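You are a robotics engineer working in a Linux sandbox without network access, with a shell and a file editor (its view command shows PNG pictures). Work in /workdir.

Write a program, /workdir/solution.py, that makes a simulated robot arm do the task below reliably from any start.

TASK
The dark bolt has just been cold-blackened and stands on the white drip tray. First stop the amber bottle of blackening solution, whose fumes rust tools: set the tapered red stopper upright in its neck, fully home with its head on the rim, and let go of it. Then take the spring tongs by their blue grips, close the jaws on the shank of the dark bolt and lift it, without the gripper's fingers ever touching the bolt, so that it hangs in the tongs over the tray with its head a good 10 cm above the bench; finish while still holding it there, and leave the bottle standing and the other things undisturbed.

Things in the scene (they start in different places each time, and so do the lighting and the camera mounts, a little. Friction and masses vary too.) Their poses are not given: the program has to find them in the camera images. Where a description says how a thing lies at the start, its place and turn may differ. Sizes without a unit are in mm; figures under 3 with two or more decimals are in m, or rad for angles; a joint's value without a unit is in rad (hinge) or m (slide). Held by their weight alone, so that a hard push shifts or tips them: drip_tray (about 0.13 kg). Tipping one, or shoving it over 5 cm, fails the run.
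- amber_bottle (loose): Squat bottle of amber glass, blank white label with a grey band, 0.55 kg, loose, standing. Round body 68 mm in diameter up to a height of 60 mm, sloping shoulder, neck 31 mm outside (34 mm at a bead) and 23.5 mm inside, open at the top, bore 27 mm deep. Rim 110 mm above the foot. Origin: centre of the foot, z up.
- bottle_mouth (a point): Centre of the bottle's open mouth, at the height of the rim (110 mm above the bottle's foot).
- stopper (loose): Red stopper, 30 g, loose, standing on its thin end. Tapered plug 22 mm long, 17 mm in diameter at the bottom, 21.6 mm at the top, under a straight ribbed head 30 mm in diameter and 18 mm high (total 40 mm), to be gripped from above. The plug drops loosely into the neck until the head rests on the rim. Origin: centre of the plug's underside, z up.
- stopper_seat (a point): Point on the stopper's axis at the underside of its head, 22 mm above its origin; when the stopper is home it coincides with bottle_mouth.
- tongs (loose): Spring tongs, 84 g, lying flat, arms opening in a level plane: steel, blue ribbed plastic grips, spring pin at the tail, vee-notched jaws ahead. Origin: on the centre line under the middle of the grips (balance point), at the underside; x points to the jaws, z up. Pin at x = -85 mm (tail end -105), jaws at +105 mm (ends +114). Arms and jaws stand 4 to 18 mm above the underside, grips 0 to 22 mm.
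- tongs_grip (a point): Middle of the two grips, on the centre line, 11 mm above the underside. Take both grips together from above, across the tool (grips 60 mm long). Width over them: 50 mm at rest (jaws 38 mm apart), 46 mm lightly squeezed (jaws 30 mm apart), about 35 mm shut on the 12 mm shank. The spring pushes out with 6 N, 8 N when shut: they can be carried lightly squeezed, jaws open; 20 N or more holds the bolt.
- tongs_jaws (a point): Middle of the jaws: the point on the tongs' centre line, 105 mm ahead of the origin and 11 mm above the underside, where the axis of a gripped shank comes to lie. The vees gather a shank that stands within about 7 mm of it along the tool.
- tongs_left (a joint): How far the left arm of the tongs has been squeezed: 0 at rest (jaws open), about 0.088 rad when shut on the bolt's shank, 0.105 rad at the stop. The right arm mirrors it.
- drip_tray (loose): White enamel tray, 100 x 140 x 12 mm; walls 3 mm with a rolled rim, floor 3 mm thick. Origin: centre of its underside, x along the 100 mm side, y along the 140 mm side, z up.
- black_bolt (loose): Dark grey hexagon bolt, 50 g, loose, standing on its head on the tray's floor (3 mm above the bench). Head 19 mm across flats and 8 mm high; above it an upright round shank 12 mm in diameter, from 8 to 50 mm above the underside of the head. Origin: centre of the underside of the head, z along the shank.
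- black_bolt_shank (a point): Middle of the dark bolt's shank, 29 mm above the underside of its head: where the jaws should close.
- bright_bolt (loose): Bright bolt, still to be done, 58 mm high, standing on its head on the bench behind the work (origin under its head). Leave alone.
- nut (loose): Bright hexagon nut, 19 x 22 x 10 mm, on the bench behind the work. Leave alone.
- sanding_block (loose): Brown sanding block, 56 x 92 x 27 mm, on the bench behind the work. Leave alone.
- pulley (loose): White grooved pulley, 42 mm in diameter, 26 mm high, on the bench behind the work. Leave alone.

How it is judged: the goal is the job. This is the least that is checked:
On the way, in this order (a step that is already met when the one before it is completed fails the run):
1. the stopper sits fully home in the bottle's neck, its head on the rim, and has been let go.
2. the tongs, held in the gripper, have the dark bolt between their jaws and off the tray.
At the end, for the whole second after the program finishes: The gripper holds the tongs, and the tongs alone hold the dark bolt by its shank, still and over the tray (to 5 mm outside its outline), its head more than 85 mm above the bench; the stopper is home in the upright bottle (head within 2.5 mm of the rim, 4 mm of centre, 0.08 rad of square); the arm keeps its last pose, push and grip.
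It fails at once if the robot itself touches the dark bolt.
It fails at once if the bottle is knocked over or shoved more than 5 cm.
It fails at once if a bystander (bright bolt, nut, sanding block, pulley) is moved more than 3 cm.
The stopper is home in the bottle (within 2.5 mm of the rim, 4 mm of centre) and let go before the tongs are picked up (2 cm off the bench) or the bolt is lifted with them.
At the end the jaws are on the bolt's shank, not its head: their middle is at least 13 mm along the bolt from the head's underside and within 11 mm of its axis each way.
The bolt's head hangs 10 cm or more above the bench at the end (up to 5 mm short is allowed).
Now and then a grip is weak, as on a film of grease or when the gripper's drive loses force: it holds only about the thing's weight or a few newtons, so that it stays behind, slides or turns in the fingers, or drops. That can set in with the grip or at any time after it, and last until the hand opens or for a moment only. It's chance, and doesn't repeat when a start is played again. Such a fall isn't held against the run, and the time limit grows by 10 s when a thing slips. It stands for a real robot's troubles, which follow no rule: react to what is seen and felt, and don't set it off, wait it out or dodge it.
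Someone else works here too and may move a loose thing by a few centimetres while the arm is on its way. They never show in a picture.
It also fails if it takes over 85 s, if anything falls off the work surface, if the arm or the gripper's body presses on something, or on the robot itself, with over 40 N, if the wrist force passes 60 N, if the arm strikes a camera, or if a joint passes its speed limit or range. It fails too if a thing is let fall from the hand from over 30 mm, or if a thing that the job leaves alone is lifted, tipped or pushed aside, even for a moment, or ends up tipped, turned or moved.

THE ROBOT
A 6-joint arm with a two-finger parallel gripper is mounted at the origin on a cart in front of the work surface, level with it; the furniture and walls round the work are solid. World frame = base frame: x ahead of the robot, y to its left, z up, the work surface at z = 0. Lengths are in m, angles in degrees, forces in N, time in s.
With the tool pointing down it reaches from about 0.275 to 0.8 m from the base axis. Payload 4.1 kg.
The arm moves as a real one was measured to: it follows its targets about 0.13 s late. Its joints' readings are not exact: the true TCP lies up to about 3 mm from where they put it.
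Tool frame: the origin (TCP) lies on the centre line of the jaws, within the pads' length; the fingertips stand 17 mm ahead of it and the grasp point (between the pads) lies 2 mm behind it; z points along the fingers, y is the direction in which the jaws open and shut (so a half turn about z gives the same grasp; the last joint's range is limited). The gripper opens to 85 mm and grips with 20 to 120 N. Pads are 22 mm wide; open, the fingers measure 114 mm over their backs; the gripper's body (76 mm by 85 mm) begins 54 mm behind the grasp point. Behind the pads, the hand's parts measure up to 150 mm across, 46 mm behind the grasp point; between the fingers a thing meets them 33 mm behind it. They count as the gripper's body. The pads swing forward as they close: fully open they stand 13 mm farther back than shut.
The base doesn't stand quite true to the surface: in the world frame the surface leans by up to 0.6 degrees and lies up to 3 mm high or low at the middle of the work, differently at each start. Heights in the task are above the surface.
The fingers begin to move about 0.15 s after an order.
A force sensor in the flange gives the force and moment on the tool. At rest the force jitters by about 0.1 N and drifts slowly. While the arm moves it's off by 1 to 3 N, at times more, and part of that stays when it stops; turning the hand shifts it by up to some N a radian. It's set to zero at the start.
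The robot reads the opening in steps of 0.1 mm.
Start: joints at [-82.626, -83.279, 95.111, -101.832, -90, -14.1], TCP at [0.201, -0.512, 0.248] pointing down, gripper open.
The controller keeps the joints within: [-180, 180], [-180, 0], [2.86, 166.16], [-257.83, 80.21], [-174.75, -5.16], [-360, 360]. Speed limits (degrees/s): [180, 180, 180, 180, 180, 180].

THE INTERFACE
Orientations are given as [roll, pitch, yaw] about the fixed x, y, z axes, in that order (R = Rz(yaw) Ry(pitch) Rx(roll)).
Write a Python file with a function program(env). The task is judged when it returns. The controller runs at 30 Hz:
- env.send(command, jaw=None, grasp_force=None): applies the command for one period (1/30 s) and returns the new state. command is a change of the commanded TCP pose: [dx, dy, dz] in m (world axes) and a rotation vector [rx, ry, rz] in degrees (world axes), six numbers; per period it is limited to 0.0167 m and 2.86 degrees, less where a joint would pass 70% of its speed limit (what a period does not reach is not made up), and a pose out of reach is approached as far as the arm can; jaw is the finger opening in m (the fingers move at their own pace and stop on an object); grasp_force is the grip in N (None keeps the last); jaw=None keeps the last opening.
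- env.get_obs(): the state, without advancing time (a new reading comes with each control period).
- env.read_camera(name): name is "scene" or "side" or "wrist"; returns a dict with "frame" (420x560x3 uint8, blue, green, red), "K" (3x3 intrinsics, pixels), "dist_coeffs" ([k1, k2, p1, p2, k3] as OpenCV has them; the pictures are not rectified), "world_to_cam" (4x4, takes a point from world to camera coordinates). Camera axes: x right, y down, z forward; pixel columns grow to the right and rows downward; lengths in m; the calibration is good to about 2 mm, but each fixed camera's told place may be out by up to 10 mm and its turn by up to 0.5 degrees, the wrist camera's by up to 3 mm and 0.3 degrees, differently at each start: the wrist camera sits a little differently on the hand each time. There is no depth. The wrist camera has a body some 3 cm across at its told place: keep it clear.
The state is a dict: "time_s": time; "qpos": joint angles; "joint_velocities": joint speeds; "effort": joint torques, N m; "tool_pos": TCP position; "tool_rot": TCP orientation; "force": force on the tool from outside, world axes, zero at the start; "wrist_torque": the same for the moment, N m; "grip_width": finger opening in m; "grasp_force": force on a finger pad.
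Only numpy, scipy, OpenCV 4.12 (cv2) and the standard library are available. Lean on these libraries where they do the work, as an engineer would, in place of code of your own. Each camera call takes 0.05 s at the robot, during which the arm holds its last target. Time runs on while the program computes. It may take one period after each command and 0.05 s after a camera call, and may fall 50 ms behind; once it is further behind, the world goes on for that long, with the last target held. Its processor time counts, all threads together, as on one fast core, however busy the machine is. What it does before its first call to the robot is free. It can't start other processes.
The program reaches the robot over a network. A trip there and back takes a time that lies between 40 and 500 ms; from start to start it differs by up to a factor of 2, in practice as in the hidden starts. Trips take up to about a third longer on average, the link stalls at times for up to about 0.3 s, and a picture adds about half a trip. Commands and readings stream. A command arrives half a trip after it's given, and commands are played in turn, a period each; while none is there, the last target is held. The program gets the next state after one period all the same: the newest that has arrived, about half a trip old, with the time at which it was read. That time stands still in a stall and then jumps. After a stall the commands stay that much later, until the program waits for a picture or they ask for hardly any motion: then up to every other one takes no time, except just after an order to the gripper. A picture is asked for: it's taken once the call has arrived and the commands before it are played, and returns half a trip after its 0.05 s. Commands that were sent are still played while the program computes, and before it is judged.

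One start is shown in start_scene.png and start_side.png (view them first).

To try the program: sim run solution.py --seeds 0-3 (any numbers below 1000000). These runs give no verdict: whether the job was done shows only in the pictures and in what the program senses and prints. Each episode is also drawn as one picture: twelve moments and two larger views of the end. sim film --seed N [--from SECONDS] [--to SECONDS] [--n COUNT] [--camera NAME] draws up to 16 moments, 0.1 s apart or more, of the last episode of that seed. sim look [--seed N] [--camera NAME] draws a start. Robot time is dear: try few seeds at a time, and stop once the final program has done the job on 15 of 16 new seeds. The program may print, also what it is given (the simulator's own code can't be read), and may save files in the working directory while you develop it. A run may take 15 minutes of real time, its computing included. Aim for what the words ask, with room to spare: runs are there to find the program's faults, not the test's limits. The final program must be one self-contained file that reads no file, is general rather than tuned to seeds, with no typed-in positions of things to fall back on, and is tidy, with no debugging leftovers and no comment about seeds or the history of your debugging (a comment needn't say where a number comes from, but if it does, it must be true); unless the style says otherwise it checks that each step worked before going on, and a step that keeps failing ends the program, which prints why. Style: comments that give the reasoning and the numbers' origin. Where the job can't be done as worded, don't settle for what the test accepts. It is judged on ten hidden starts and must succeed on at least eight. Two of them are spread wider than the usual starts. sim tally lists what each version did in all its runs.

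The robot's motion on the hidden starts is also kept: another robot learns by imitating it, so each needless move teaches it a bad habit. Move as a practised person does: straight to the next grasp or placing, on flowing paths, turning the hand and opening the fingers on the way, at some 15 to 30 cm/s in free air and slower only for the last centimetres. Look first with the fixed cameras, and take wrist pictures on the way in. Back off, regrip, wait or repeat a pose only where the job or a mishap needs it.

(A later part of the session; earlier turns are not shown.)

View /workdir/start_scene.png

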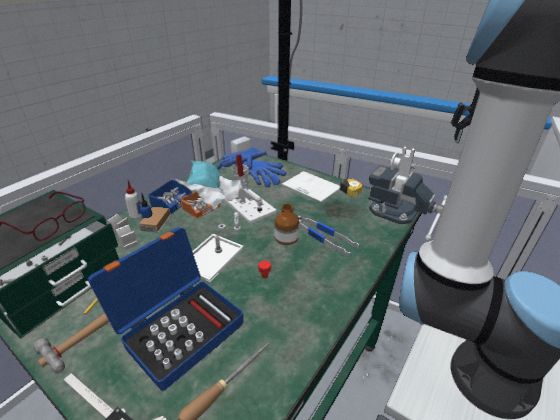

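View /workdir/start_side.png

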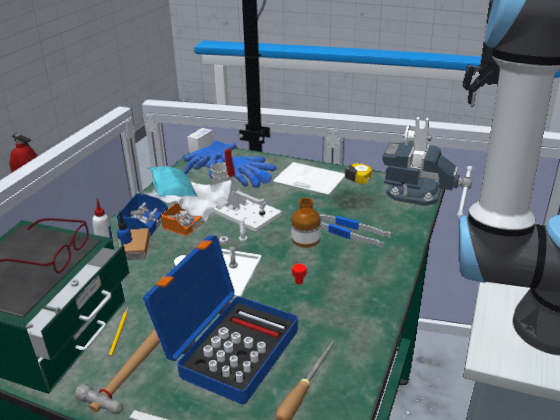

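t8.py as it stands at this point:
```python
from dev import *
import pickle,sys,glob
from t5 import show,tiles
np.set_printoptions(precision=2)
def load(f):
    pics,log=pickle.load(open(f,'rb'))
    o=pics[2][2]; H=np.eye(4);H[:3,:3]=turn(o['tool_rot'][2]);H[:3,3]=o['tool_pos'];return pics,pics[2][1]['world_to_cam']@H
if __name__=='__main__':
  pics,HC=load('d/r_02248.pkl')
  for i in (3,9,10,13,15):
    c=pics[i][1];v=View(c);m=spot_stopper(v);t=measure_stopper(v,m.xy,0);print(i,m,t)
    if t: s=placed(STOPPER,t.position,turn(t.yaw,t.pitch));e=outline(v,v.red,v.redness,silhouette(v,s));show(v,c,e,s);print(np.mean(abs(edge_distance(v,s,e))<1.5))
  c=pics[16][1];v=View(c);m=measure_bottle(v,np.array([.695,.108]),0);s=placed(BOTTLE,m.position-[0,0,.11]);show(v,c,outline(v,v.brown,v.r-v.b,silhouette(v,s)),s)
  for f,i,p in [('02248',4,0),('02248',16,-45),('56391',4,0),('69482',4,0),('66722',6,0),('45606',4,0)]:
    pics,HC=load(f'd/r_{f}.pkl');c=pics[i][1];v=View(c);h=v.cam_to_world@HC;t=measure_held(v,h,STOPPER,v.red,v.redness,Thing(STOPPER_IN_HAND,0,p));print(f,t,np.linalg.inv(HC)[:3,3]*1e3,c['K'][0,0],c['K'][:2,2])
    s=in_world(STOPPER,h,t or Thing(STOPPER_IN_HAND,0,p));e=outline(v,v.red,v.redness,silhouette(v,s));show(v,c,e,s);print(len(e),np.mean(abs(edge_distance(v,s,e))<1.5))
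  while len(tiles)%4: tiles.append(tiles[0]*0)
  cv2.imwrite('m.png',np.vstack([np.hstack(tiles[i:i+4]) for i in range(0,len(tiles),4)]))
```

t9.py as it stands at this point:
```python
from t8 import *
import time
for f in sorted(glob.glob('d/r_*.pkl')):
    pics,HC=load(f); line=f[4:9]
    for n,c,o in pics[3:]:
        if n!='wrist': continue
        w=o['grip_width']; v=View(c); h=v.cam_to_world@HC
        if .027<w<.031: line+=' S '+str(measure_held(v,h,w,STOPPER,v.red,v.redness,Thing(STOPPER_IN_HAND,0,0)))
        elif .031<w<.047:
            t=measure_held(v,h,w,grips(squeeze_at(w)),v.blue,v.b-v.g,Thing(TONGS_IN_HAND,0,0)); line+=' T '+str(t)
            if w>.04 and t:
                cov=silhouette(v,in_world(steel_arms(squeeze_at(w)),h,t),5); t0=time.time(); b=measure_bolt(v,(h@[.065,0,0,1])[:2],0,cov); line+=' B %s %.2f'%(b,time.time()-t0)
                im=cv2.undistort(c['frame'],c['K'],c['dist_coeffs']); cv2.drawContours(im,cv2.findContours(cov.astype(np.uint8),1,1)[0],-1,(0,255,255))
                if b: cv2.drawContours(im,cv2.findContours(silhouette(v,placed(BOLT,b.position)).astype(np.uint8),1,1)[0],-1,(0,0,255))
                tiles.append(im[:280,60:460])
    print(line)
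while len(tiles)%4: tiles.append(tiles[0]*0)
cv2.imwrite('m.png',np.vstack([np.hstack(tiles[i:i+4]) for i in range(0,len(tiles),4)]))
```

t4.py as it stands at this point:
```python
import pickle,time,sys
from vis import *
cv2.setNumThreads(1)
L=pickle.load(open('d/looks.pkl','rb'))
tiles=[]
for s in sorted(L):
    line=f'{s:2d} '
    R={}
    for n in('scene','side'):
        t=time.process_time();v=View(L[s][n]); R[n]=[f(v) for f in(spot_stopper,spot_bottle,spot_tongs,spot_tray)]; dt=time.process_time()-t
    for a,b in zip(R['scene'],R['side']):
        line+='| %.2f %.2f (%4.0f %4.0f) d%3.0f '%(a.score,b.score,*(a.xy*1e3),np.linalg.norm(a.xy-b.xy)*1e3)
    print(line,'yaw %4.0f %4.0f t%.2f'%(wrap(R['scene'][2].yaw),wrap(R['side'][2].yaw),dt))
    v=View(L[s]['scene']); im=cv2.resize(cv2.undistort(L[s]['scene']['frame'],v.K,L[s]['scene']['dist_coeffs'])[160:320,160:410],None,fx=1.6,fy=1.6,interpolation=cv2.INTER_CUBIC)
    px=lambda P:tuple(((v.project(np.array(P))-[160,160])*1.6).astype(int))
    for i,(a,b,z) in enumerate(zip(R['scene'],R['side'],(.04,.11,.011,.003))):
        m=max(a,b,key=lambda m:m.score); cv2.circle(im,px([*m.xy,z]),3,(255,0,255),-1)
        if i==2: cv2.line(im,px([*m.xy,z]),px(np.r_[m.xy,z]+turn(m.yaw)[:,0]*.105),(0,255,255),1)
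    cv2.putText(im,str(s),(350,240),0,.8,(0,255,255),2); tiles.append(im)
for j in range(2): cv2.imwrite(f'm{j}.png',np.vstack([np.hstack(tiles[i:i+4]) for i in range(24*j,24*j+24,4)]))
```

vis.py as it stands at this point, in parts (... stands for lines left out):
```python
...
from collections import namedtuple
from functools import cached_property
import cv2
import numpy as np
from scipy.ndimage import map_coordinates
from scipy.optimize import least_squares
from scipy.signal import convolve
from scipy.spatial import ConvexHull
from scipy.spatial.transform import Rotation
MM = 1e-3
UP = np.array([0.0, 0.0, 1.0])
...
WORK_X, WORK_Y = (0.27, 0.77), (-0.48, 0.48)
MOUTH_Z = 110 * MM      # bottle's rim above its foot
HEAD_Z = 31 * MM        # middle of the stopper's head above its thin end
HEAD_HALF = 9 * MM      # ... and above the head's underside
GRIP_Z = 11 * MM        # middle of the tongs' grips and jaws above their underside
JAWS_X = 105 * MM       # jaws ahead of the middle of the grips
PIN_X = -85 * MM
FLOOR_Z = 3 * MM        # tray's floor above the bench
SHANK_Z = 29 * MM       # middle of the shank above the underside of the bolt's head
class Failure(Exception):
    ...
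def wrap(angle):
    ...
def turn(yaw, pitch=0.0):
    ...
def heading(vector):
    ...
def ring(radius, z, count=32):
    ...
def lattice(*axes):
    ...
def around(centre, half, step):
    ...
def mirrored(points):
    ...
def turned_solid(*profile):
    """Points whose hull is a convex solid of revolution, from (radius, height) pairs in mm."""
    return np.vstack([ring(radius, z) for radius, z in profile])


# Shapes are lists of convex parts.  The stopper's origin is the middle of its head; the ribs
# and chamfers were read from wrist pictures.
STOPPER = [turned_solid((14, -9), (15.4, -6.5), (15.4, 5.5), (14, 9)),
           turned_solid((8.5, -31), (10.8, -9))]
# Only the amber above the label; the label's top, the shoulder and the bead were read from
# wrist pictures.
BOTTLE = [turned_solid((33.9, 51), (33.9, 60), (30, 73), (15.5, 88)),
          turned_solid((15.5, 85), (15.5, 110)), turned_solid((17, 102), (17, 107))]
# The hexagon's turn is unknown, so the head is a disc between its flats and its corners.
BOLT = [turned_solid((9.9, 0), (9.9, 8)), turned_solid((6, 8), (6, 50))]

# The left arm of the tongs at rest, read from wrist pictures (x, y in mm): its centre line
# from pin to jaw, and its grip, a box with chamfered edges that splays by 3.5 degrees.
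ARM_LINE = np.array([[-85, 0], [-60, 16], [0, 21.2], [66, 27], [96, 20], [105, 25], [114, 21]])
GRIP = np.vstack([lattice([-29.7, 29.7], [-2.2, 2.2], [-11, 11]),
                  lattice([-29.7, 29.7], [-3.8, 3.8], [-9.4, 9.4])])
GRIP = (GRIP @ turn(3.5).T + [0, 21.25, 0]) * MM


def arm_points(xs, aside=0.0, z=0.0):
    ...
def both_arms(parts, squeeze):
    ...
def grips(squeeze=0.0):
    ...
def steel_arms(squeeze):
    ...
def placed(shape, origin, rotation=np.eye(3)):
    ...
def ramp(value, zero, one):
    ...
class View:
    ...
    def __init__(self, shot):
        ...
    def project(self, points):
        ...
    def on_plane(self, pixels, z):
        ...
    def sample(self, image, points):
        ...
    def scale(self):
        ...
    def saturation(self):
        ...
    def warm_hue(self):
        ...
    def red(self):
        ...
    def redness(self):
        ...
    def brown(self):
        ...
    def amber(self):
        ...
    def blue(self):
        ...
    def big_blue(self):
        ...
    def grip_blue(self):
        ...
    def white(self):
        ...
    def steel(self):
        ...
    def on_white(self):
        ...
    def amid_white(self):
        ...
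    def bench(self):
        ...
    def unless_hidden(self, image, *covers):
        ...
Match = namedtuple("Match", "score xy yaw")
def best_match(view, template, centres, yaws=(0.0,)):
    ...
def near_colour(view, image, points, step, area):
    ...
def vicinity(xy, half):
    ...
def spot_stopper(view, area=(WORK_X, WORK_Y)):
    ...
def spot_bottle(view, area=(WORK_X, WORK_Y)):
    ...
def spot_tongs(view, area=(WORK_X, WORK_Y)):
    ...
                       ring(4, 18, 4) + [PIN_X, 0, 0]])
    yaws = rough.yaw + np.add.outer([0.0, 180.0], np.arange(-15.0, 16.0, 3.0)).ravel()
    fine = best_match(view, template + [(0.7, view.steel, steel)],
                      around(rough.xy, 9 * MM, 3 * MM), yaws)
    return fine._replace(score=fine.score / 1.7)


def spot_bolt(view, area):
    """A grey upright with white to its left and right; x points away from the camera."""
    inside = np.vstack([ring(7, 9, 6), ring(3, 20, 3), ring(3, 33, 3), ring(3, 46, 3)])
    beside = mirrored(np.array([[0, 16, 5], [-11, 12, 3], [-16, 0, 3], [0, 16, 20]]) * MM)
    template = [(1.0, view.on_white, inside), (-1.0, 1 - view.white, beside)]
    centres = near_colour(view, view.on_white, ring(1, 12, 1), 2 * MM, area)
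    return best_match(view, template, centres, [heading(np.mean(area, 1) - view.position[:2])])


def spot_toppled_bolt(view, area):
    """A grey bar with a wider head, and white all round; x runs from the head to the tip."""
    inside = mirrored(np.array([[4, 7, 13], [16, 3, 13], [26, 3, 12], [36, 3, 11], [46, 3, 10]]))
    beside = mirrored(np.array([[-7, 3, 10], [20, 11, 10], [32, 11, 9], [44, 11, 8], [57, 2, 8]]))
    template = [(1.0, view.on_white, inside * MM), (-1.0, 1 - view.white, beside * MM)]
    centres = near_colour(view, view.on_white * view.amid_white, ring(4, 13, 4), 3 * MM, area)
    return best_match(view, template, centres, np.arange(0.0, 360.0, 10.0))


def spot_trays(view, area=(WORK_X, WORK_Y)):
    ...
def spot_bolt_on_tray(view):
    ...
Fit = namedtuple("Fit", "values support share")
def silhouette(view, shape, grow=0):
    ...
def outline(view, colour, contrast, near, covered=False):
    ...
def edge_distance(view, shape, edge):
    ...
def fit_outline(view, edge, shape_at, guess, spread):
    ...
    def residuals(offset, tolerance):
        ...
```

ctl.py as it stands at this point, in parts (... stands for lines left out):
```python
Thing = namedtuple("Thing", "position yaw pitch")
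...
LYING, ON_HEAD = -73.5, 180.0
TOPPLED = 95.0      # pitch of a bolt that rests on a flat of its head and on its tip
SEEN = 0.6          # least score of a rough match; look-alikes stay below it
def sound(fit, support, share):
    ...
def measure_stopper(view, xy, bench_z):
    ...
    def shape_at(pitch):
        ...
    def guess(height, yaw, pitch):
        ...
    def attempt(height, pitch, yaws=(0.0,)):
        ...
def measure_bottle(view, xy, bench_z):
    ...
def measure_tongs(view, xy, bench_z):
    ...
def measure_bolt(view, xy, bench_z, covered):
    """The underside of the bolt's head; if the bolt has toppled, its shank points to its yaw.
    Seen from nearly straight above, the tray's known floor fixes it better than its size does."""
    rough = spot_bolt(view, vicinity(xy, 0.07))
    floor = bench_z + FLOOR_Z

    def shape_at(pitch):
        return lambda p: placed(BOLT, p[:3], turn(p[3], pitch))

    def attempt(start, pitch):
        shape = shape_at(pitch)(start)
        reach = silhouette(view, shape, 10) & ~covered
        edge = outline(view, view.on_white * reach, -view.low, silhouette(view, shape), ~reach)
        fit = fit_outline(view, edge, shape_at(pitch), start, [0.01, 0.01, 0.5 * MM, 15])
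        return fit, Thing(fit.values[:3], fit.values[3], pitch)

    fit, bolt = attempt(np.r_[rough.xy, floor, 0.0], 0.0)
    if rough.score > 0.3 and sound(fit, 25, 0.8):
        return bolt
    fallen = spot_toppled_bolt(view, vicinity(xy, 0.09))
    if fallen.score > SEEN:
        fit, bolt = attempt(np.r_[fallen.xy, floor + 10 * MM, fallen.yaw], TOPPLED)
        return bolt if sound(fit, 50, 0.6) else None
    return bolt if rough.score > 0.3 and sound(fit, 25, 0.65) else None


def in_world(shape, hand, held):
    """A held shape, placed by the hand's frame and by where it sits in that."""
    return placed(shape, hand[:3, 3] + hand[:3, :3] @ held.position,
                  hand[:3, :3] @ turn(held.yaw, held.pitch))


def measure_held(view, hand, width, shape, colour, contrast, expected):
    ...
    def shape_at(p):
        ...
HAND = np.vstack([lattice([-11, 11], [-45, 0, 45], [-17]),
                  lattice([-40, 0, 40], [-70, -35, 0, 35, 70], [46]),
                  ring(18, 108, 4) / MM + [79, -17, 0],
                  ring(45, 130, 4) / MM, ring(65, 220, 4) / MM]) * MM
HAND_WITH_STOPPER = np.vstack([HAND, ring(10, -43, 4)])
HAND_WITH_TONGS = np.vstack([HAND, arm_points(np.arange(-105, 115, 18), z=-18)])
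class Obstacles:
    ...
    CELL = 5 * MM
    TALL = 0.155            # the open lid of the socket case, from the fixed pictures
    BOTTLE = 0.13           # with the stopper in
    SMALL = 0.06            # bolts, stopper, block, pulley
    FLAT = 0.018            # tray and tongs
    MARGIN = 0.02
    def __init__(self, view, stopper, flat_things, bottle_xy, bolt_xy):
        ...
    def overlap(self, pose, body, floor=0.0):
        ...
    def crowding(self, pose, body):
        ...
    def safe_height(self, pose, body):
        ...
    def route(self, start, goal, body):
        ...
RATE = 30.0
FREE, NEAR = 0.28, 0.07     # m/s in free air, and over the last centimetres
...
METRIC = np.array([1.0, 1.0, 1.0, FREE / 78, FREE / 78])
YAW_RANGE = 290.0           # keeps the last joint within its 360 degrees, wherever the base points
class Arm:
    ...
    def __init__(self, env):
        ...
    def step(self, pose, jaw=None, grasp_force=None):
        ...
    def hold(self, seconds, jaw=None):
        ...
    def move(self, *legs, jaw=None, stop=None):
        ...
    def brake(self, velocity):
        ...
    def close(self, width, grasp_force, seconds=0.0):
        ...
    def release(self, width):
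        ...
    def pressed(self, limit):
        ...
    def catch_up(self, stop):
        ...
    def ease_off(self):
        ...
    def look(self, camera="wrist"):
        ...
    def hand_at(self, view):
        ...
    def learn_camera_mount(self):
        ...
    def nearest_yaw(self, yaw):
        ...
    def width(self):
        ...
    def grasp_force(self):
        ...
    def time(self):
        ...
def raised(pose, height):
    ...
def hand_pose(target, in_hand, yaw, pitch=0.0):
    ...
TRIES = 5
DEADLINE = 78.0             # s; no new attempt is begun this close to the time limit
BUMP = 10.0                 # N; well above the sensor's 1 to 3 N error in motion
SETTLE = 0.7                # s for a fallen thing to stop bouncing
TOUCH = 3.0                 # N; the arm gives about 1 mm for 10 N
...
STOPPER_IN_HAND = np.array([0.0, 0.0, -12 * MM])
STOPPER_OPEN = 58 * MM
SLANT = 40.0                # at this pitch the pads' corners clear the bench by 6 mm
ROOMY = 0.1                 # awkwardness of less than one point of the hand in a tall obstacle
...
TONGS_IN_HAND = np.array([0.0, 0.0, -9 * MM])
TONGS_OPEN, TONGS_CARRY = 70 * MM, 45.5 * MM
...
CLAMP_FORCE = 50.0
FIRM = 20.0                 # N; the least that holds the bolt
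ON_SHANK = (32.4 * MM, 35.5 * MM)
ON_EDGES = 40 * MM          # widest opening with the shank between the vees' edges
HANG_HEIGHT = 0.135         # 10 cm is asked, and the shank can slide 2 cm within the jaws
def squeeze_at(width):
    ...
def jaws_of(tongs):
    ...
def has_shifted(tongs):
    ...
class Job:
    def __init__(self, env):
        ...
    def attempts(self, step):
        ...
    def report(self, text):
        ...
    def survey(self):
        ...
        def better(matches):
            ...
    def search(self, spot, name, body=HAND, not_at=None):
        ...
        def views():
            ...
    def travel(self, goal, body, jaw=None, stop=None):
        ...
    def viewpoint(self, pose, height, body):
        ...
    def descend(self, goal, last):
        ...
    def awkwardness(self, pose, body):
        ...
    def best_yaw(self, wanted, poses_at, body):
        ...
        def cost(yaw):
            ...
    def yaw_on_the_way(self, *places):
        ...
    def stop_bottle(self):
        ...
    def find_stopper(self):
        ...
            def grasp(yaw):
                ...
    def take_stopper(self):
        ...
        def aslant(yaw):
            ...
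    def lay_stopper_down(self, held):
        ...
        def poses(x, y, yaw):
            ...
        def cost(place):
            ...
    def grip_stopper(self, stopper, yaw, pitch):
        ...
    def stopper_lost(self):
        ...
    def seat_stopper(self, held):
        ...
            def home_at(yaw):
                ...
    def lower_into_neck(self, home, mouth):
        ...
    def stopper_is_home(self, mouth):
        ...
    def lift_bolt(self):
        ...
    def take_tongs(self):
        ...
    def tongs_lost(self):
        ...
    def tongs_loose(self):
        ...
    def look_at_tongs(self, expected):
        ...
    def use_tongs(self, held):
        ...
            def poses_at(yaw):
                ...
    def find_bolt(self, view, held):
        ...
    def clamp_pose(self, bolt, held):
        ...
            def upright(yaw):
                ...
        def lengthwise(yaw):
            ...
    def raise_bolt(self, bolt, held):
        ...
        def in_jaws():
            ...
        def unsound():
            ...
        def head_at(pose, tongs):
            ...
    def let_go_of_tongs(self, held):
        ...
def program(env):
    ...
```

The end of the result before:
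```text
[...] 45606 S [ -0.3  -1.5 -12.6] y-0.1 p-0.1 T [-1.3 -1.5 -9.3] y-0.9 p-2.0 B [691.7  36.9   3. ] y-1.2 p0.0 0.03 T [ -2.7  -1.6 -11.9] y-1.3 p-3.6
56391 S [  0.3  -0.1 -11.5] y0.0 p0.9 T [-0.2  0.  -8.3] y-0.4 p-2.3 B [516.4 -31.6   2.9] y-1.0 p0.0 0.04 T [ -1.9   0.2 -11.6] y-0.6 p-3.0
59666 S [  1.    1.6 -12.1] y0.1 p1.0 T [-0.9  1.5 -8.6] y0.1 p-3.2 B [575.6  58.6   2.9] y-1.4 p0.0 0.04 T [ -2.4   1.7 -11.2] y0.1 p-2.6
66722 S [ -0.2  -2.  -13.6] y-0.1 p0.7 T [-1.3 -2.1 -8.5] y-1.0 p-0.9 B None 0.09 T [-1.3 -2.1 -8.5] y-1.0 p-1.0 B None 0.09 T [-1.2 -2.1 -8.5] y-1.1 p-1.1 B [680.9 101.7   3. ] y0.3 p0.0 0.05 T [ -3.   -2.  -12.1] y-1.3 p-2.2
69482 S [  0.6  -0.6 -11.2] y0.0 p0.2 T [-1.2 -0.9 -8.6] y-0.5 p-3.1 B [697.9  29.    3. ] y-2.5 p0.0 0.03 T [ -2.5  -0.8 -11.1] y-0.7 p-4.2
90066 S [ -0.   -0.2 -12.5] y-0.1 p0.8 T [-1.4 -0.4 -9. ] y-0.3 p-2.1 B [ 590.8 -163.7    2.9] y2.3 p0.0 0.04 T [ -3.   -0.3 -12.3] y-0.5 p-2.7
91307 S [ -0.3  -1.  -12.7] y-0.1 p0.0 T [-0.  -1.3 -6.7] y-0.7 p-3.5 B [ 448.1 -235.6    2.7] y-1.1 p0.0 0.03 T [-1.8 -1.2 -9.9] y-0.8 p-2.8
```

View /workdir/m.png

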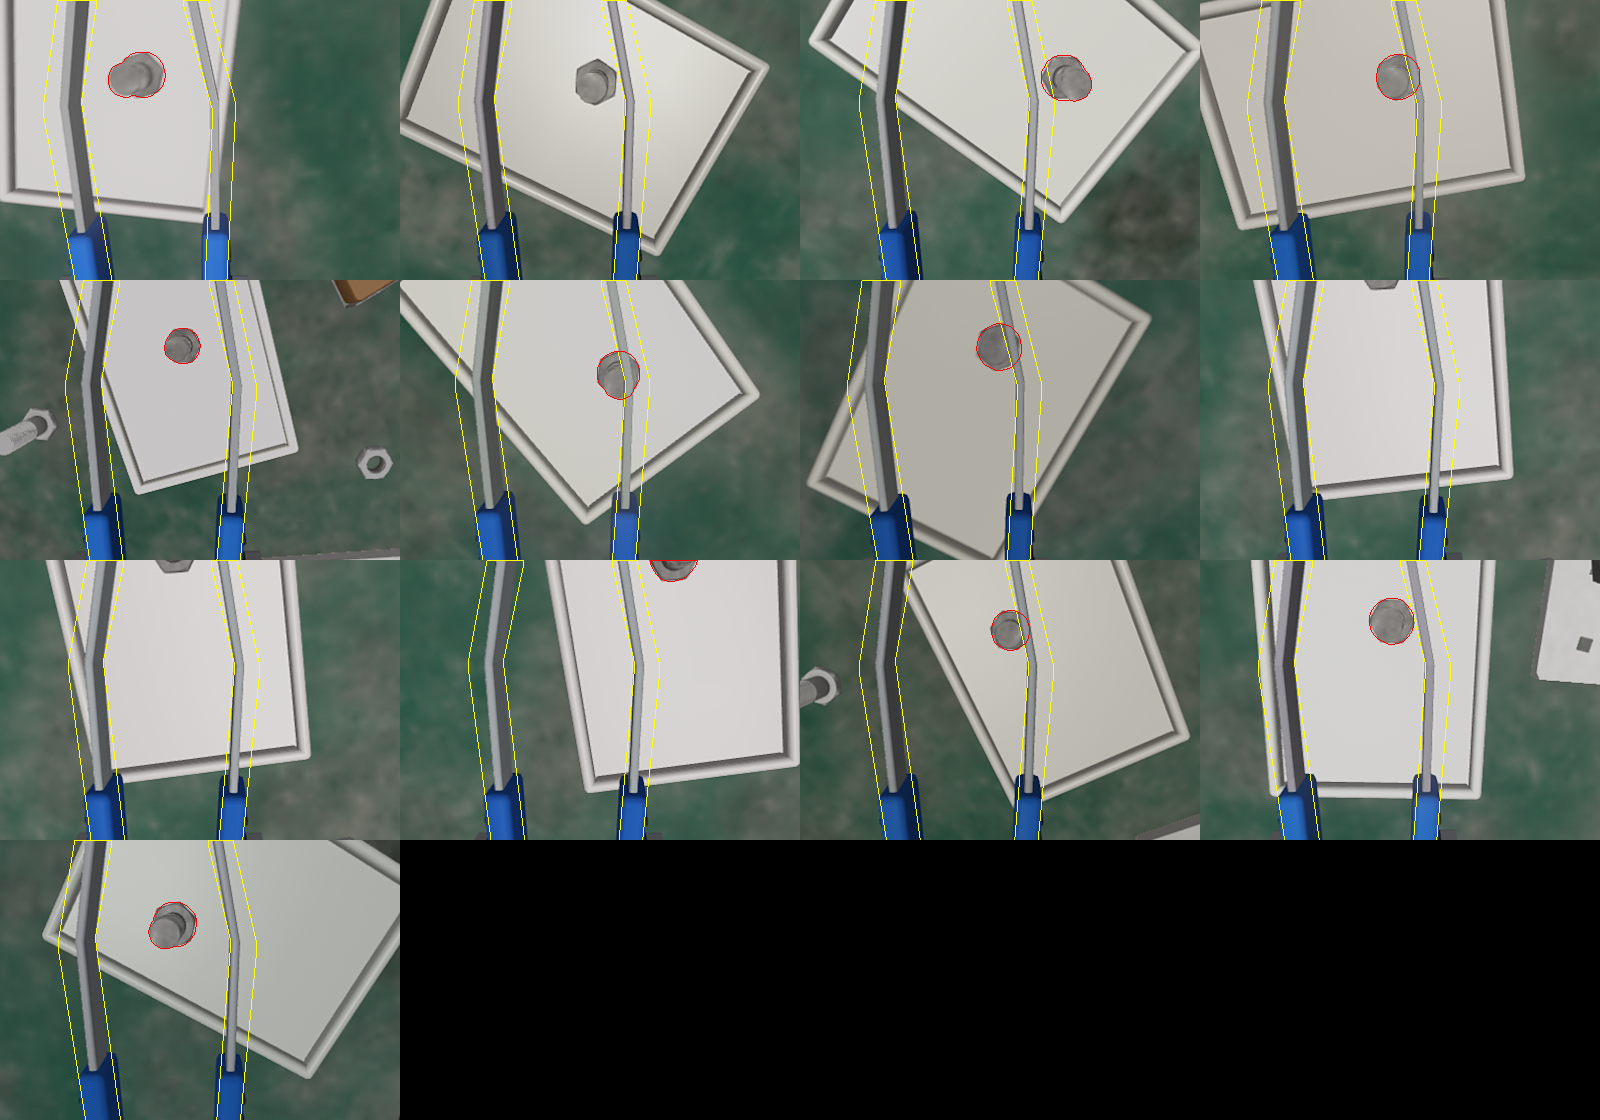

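```bash
cd /workdir; sed -i 's/\[66, 27\], \[96, 20\], \[105, 25\], \[114, 21\]/[66, 26], [96, 19], [105, 24], [114, 20]/' vis.py; cat vis.py ctl.py wrap.py > dev.py; cat > t10.py <<'E'
from t8 import *
pics,HC=load('d/r_13630.pkl'); n,c,o=pics[7]; v=View(c); h=v.cam_to_world@HC; w=o['grip_width']
xy=(h@[.065,0,0,1])[:2]; m=spot_bolt(v,vicinity(xy,.07)); print(m,spot_toppled_bolt(v,vicinity(xy,.09)))
cv2.imwrite('m.png',np.hstack([v.on_white,v.white,v.amid_white])*255)
for f in sorted(glob.glob('d/r_*.pkl')):
    pics,HC=load(f)
    for n,c,o in pics[3:]:
        if n=='wrist' and abs(o['grip_width']-.07)<.002:
            v=View(c);h=v.cam_to_world@HC;t=measure_tongs(v,h[:2,3],0); e=outline(v,v.blue,v.b-v.g,silhouette(v,placed(grips(),t.position,turn(t.yaw))))
            r=fit_outline(v,e,lambda p:placed(grips(p[5]),p[:3],turn(p[3],p[4])),[*t.position,t.yaw,0,0],[.01,.01,.01,5,10,.01]); print(t,r.values[4:],r[1:])
E
python3 t10.py
```

View /workdir/m.png

```text
0.91[450. -39.] y-19 0.81[493. -77.] y200
[473.9 -74.    9. ] y261.3 p-0.6 [-1.08 -0.  ] (275, 0.9450171821305842)
[ 495.9 -178.5    7.4] y210.5 p0.3 [ 0.56 -0.  ] (266, 0.9172413793103448)
[ 427.3 -232.     7.4] y92.0 p-0.4 [-1.82 -0.01] (261, 0.925531914893617)
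[ 478.3 -225.3   11.1] y-4.3 p-0.1 [-0.26 -0.  ] (271, 0.9409722222222222)
[ 501.  -142.7   10.4] y38.4 p-0.6 [-1.23 -0.  ] (268, 0.9273356401384083)
[ 457.2 -217.3   14.7] y47.0 p0.1 [ 0.51 -0.  ] (242, 0.9307692307692308)
[ 516.9 -194.4   10.4] y133.1 p0.8 [ 1.59 -0.01] (277, 0.9453924914675768)
[ 525.9 -114.3   10.2] y186.4 p-0.4 [-0.78 -0.  ] (274, 0.9480968858131488)
[509.5 -91.3  13.1] y41.1 p-1.1 [-2.48 -0.  ] (273, 0.9381443298969072)
[ 489.4 -286.8   11.5] y176.3 p-0.4 [-0.67 -0.  ] (271, 0.928082191780822)
[542.7 -69.   13.5] y82.0 p-0.6 [-1.15 -0.  ] (269, 0.9405594405594405)
[ WARN:0@0.574] global loadsave.cpp:1063 imwrite_ Unsupported depth image for selected encoder is fallbacked to CV_8U.
```

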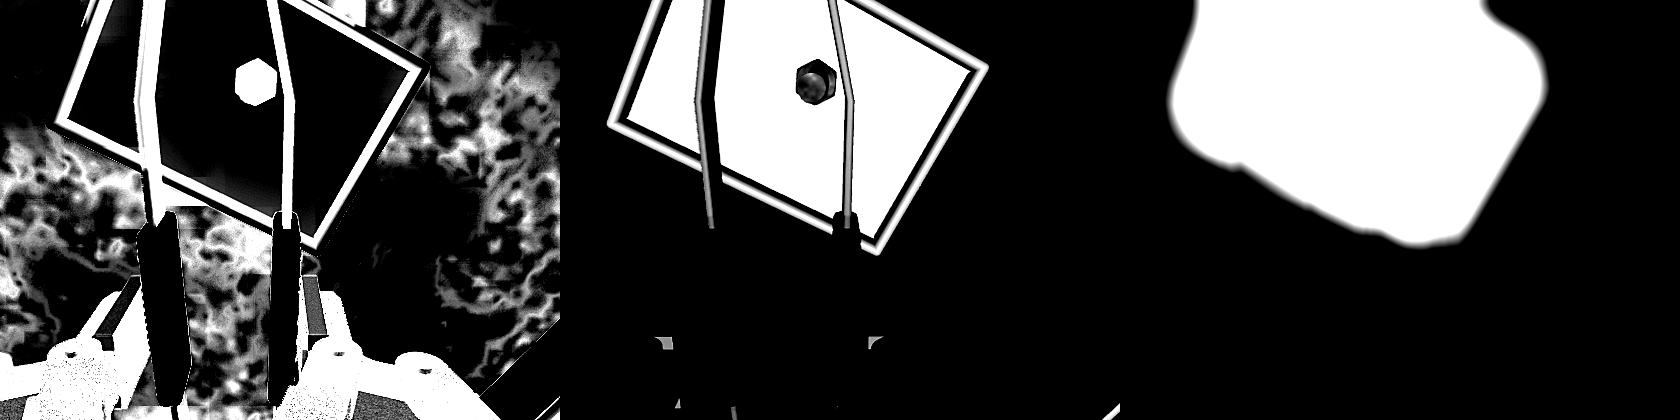

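```bash
cd /workdir; cat > ed.py <<'E'
class F:
    def __init__(f,n): f.n=n; f.s=open(n).read()
    def rep(f,a,b):
        assert f.s.count(a)==1,(f.s.count(a),a); f.s=f.s.replace(a,b)
    def between(f,a,b,new):
        i=f.s.index(a); j=f.s.index(b,i); f.s=f.s[:i]+new+f.s[j:]
    def save(f): open(f.n,'w').write(f.s)
E
python3 - <<'E'
from ed import F
f=F('vis.py')
f.between("# The hexagon's turn","\n# The left arm",'''# A flat of the hexagon faces along x, so that pitching the bolt lays it on that flat.
BOLT = [np.vstack([ring(10.9, 0, 6), ring(10.9, 8, 6)]) @ turn(30).T, turned_solid((6, 8), (6, 50))]
''')
f.rep("def spot_bolt(view, area):","def spot_bolt(view, area, clear=1.0):")
f.rep('''    """A grey upright with white to its left and right; x points away from the camera."""''','''    """A grey upright with white to its left and right; x points away from the camera.
    `clear` masks out what the hand holds."""''')
f.rep('''    template = [(1.0, view.on_white, inside), (-1.0, 1 - view.white, beside)]
    centres = near_colour(view, view.on_white, ring(1, 12, 1), 2 * MM, area)''','''    grey = view.on_white * view.amid_white
    template = [(1.0, grey * (0.4 + 0.6 * clear), inside), (-1.0, (1 - view.white) * clear, beside)]
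    centres = near_colour(view, grey, ring(1, 12, 1), 2 * MM, area)''')
f.rep("def spot_toppled_bolt(view, area):","def spot_toppled_bolt(view, area, clear):")
f.rep('''    template = [(1.0, view.on_white, inside * MM), (-1.0, 1 - view.white, beside * MM)]
    centres = near_colour(view, view.on_white * view.amid_white, ring(4, 13, 4), 3 * MM, area)''','''    grey = view.on_white * view.amid_white
    template = [(1.0, grey * (0.4 + 0.6 * clear), inside * MM),
                (-1.0, (1 - view.white) * clear, beside * MM)]
    centres = near_colour(view, grey * clear, ring(4, 13, 4), 3 * MM, area)''')
f.save()
f=F('ctl.py')
f.between("    rough = spot_bolt(view, vicinity(xy, 0.07))","def in_world",'''    clear = (~covered).astype(np.float32)
    floor = bench_z + FLOOR_Z

    def attempt(rough, z, pitch, yaws):
        def shape_at(p):
            return placed(BOLT, p[:3], turn(p[3], pitch))

        shape = shape_at([*rough.xy, z, yaws[0]])
        reach = silhouette(view, shape, 10) & ~covered
        edge = outline(view, view.on_white * reach, -view.low, silhouette(view, shape), ~reach)
        fit = max((fit_outline(view, edge, shape_at, [*rough.xy, z, yaw], [0.01, 0.01, 0.5 * MM, 30])
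                   for yaw in yaws), key=lambda fit: fit.support)
        return fit, Thing(fit.values[:3], fit.values[3], pitch)

    rough = spot_bolt(view, vicinity(xy, 0.08), clear)
    fit, bolt = attempt(rough, floor, 0.0, (0.0, 30.0))
    if rough.score > 0.3 and sound(fit, 25, 0.8):
        return bolt
    rough = spot_toppled_bolt(view, vicinity(xy, 0.09), clear)
    fit, bolt = attempt(rough, floor + 10 * MM, TOPPLED, (rough.yaw,))
    return bolt if rough.score > 0.4 and sound(fit, 45, 0.65) else None


''')
f.save()
E
cat vis.py ctl.py wrap.py > dev.py; python3 t9.py | grep -o 'B [^T]*'; sed -i 's/def spot_tray_x//; s/,spot_tray)/,spot_bolt_on_tray)/' t4.py; OMP_NUM_THREADS=1 python3 t4.py | cut -c1-3,4-14,92-130 | paste - -
cat > inj.py <<'E'

# test harness: open the fingers briefly at a chosen moment
class _Rec(_Rec):
    n=0; done=False; jaw=None; t=0
    def send(s,c,jaw=None,grasp_force=None):
        if jaw is not None: s.jaw=jaw; 
        if jaw is not None and s.n<=0: s.t=0
        s.t+=1
        if not s.done and s.jaw is not None and abs(s.jaw-WHEN[0])<1e-6 and s.t==WHEN[1]: s.done=True; s.n=WHEN[3]; print('INJECT',s.env.get_obs()['time_s'])
        if s.n>0:
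            s.n-=1; jaw=WHEN[2] if s.n>0 else s.jaw
        return super().send(c,jaw,grasp_force)
E
mk(){ (cat dev.py inj.py; echo "WHEN=$2") > $1; }
mk i1.py "(0.028,32,0.040,6)"; mk i2.py "(0.0455,45,0.056,7)"
sim run i1.py --seeds 5,7; sim run i2.py --seeds 8
```

```text
B [ 577.6 -128.8    2.2] y35.9 p0.0 0.06 
B [447.9 -40.8   2.7] y-2.7 p0.0 0.05 
B [ 555.7 -250.1    2.7] y19.8 p0.0 0.04 
B [673.6  50.    2.9] y28.2 p0.0 0.05 
B [691.7  37.    2.9] y9.7 p0.0 0.05 
B [516.4 -31.6   3. ] y10.1 p0.0 0.04 
B [575.5  58.8   2.9] y-26.2 p0.0 0.05 
B None 0.11 
B None 0.09 
B [680.8 101.7   3. ] y20.0 p0.0 0.04 
B [697.9  29.1   3. ] y-14.3 p0.0 0.04 
B [ 591.1 -163.7    2.7] y14.6 p0.0 0.05 
B [ 447.9 -235.4    2.5] y28.2 p0.0 0.05 
 0 | 1.00 1.00 0.89 0.90 ( 442 -242) d 30  yaw   81  	 1 | 1.00 1.00 0.93 0.82 ( 664   44) d 39  yaw   -3  
 2 | 1.00 1.00 0.93 0.83 ( 546 -254) d 11  yaw   93  	 3 | 1.00 1.00 0.89 0.87 ( 442  -46) d 24  yaw -150 -
 4 | 1.00 1.00 0.78 0.85 ( 584 -170) d 28  yaw  177 -	 5 | 1.00 1.00 0.88 0.81 ( 656   48) d 22  yaw -102 -
 6 | 1.00 1.00 0.91 0.81 ( 578 -124) d 24  yaw   69  	 7 | 1.00 1.00 0.92 0.85 ( 534    2) d 18  yaw   57  
 8 | 1.00 1.00 0.82 0.89 ( 444 -248) d 26  yaw -174 -	 9 | 1.00 1.00 0.90 0.91 ( 646  -12) d 24  yaw  -27  
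10 | 1.00 1.00 0.89 0.82 ( 528 -156) d 22  yaw   63  	11 | 1.00 1.00 0.91 0.85 ( 548 -114) d 20  yaw -111 -
12 | 1.00 1.00 0.92 0.88 ( 658   20) d 29  yaw   21  	13 | 1.00 1.00 0.89 0.89 ( 634   26) d 20  yaw   60  
14 | 1.00 1.00 0.93 0.89 ( 666   26) d 14  yaw -114 -	15 | 1.00 1.00 0.90 0.92 ( 564 -128) d 22  yaw  -99  
16 | 1.00 1.00 0.90 0.84 ( 510  -36) d 26  yaw   45  	17 | 1.00 1.00 0.81 0.90 ( 554 -226) d 26  yaw   57  
18 | 1.00 1.00 0.90 0.83 ( 690   24) d 14  yaw   39  	19 | 1.00 1.00 0.91 0.92 ( 592  -48) d 22  yaw  -84  
20 | 1.00 1.00 0.95 0.93 ( 576  -48) d 24  yaw   81  	21 | 1.00 1.00 0.95 0.86 ( 508 -224) d 28  yaw   90  
22 | 0.92 0.95 0.90 0.89 ( 640    4) d 22  yaw -102 -	23 | 1.00 1.00 0.93 0.88 ( 568 -120) d 22  yaw  -63  
24 | 1.00 1.00 0.91 0.94 ( 656  -28) d 22  yaw  174  	25 | 1.00 1.00 0.93 0.87 ( 540 -148) d 24  yaw   90  
26 | 1.00 1.00 0.88 0.86 ( 504 -202) d 24  yaw -162  	27 | 1.00 1.00 0.84 0.82 ( 670   60) d 14  yaw -174 -
28 | 1.00 1.00 0.89 0.94 ( 476 -270) d 28  yaw   69  	29 | 1.00 1.00 0.88 0.82 ( 520 -198) d 28  yaw   90  
30 | 1.00 1.00 0.93 0.84 ( 512 -230) d 26  yaw  156  	31 | 0.99 1.00 0.91 0.86 ( 678    8) d 32  yaw   48  
32 | 1.00 1.00 0.85 0.92 ( 642  -14) d 26  yaw   57  	33 | 0.95 0.98 0.83 0.83 ( 660   32) d 25  yaw   51  
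34 | 0.99 1.00 0.89 0.82 ( 564  -48) d 24  yaw -117 -	35 | 1.00 1.00 0.94 0.96 ( 578  -16) d 22  yaw -111 -
36 | 1.00 1.00 0.85 0.85 ( 554 -228) d 28  yaw   48  	37 | 1.00 1.00 0.89 0.89 ( 652   -8) d 25  yaw   63  
38 | 1.00 1.00 0.91 0.81 ( 538 -194) d 32  yaw -111 -	39 | 1.00 1.00 0.83 0.82 ( 684   30) d  4  yaw   36  
40 | 1.00 1.00 0.90 0.83 ( 686   44) d  7  yaw   63  	41 | 1.00 0.94 0.89 0.78 ( 634   90) d 40  yaw   42  
42 | 1.00 1.00 0.88 0.84 ( 562 -194) d 20  yaw   93  	43 | 1.00 1.00 0.86 0.88 ( 550 -198) d 24  yaw -129 -
44 | 1.00 1.00 0.95 0.90 ( 570   52) d 22  yaw  132  	45 | 1.00 1.00 0.93 0.89 ( 524 -158) d 28  yaw   63  
46 | 0.98 1.00 0.87 0.85 ( 556 -210) d 24  yaw  -78  	47 | 1.00 1.00 0.92 0.89 ( 448 -292) d 30  yaw  177 -
seed 5: ran (33.88 s, 1.57 s of it while the program computed)
  peaks (forces smoothed over 0.04 s; joint_speed as a share of its limit): {'wrist_N': 11.35, 'joint_speed': 0.33}
  printed:
    rough 1.00[466.  56.] y0 0.94[ 560. -245.] y-54 0.92[ 477. -102.] y258 0.84[670.  30.] y0 [0.666 0.054]
    5.1250 stopper [458.6  59.6  29.4] y-6.1 p0.0
    6.9667 closed 0.0290 20.2407
    9.4000 held [ -0.   -1.  -12.3] y-0.0 p1.0 mouth [ 559.1 -258.8  105. ] y0.0 p0.0 20.0398
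    11.0917 touch False [ 0.0023 -0.0129  0.6029] [1.1084 0.3336 5.6409] 20.4574
    12.7250 home [ 0.0003  0.0008 -0.001 ] (108, 0.9557522123893806)
     12.7 s  the stopper is home
    14.4167 tongs [466.2 -95.1   7.8] y258.6 p-0.0
    16.3500 closed 0.0457 7.2209
    19.1417 held [-1.1 -1.1 -9.2] y-0.7 p-0.8 0.0456 5.7829
    19.1417 bolt [665.1  53.9   0.6] y3.1 p0.0
    21.4750 clamped 0.0336 49.6659
    INJECT 21.9667
    23.0917 held [ -6.9  -0.2 -19. ] y-0.2 p1.4 0.0293 49.4356
     23.1 s  the bolt is not in the jaws
    24.7167 held [-1.3 -1.1 -9.6] y-0.5 p-1.7 0.0456 5.7827
    24.7167 bolt None
     24.7 s  looking for the bolt
    26.5500 held [-1.2 -1.1 -9.7] y-0.6 p-2.0 0.0456 5.7840
    26.5500 bolt None
     26.6 s  looking for the bolt
    29.0917 held [-1.4 -1.1 -9.6] y-0.5 p-1.7 0.0456 5.7835
    29.0917 bolt None
     29.1 s  looking for the bolt
    30.9667 held [-1.2 -1.1 -9.7] y-0.6 p-2.1 0.0456 5.7846
    30.9667 bolt None
     31.0 s  looking for the bolt
    Stopped: could not close the jaws on the bolt in 5 tries
    d/r_66363.pkl
seed 7: ran (29.13 s, 0.76 s of it while the program computed)
  peaks (forces smoothed over 0.04 s; joint_speed as a share of its limit): {'wrist_N': 9.27, 'joint_speed': 0.25}
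  printed:
    rough 1.00[438. 108.] y0 0.89[ 570. -210.] y-52 0.84[ 459. -231.] y57 0.90[540.  10.] y165 [0.534 0.006]
    4.8500 stopper [446.4 103.7  33.2] y3.5 p0.0
    6.5167 closed 0.0289 20.6378
    8.8250 held [  0.2   0.4 -12.1] y-0.0 p0.4 mouth [ 582.2 -214.1  109.6] y0.0 p0.0 20.3888
    10.3500 touch False [-0.0482  0.0355  0.8557] [-4.6989  0.8549  5.8611] 21.0141
    12.0417 home [-0.0005 -0.0008 -0.0006] (106, 0.9636363636363636)
     12.0 s  the stopper is home
    13.4583 tongs [ 466.7 -229.6   10.5] y57.6 p-0.4
    15.2917 closed 0.0457 7.0085
    17.1000 held [-0.4  0.5 -9. ] y-0.3 p-2.8 0.0456 5.9264
    17.1000 bolt [542.2   5.3   4.7] y-11.1 p0.0
    19.2333 clamped 0.0336 49.7287
    INJECT 19.9083
    20.6833 held [ -5.7   1.3 -17.8] y0.3 p0.3 0.0293 49.8328
     20.7 s  the bolt is not in the jaws
    22.0583 held [-0.5  0.5 -9.5] y-0.4 p-3.9 0.0456 5.9314
    22.0583 bolt [532.6  -4.   15. ] y215.7 p95.0
     22.1 s  the bolt has toppled
    25.1250 clamped 0.0360 49.6879
    26.8333 held [ 0.2  0.2 -9.3] y-0.7 p-11.5 0.0354 50.6993
    27.6750 held [ 0.2  0.1 -9.1] y-0.8 p-12.0 0.0354 50.6970
     27.7 s  the bolt hangs in the tongs over the tray
    d/r_83432.pkl
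seed 5 drawn, picture: /workdir/pics/film_15_5.png
seed 7 drawn, picture: /workdir/pics/film_15_7.png
2 run
seed 8: ran (42.01 s, 0.87 s of it while the program computed)
  peaks (forces smoothed over 0.04 s; joint_speed as a share of its limit): {'wrist_N': 9.43, 'joint_speed': 0.43}; upsets: ['stopper was moved 16 mm at 4.3 s']
  printed:
    rough 1.00[418. 104.] y0 0.96[580.  20.] y-53 0.89[522. -84.] y186 0.86[ 470. -250.] y15 [ 0.46  -0.258]
    5.0917 stopper [421.6 125.6  30.6] y0.8 p0.0
    6.7917 closed 0.0289 21.0070
      7.5 s  the stopper has slipped
      8.5 s  looking for the stopper
    10.0833 stopper [421.5 125.1  30.7] y-0.7 p0.0
    11.7750 closed 0.0289 19.8776
    13.6583 held [  0.2   0.6 -11.9] y0.1 p0.6 mouth [572.1  29.7 108.7] y0.0 p0.0 19.7822
    15.2333 touch False [-0.0681  0.0082  0.8414] [-1.4652  7.2543  4.71  ] 20.2702
    16.7417 home [ 0.001  -0.     -0.0009] (108, 0.9557522123893806)
     16.7 s  the stopper is home
    18.2833 tongs [511.5 -68.4  10.2] y186.4 p0.1
    20.1750 closed 0.0457 6.9648
    INJECT 20.875
    21.8583 held None 0.0454 0.0000
     21.9 s  the tongs have slipped
     22.5 s  looking for the tongs
    24.1000 tongs None
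     24.1 s  looking for the tongs
    28.2000 tongs None
     28.2 s  looking for the tongs
    31.8250 tongs None
     31.8 s  looking for the tongs
    35.8750 tongs None
     35.9 s  looking for the tongs
    39.4833 tongs None
     39.5 s  looking for the tongs
    Stopped: could not get a good view of the tongs in 5 tries
    d/r_23560.pkl
seed 8 drawn, picture: /workdir/pics/film_16_8.png
1 run
```

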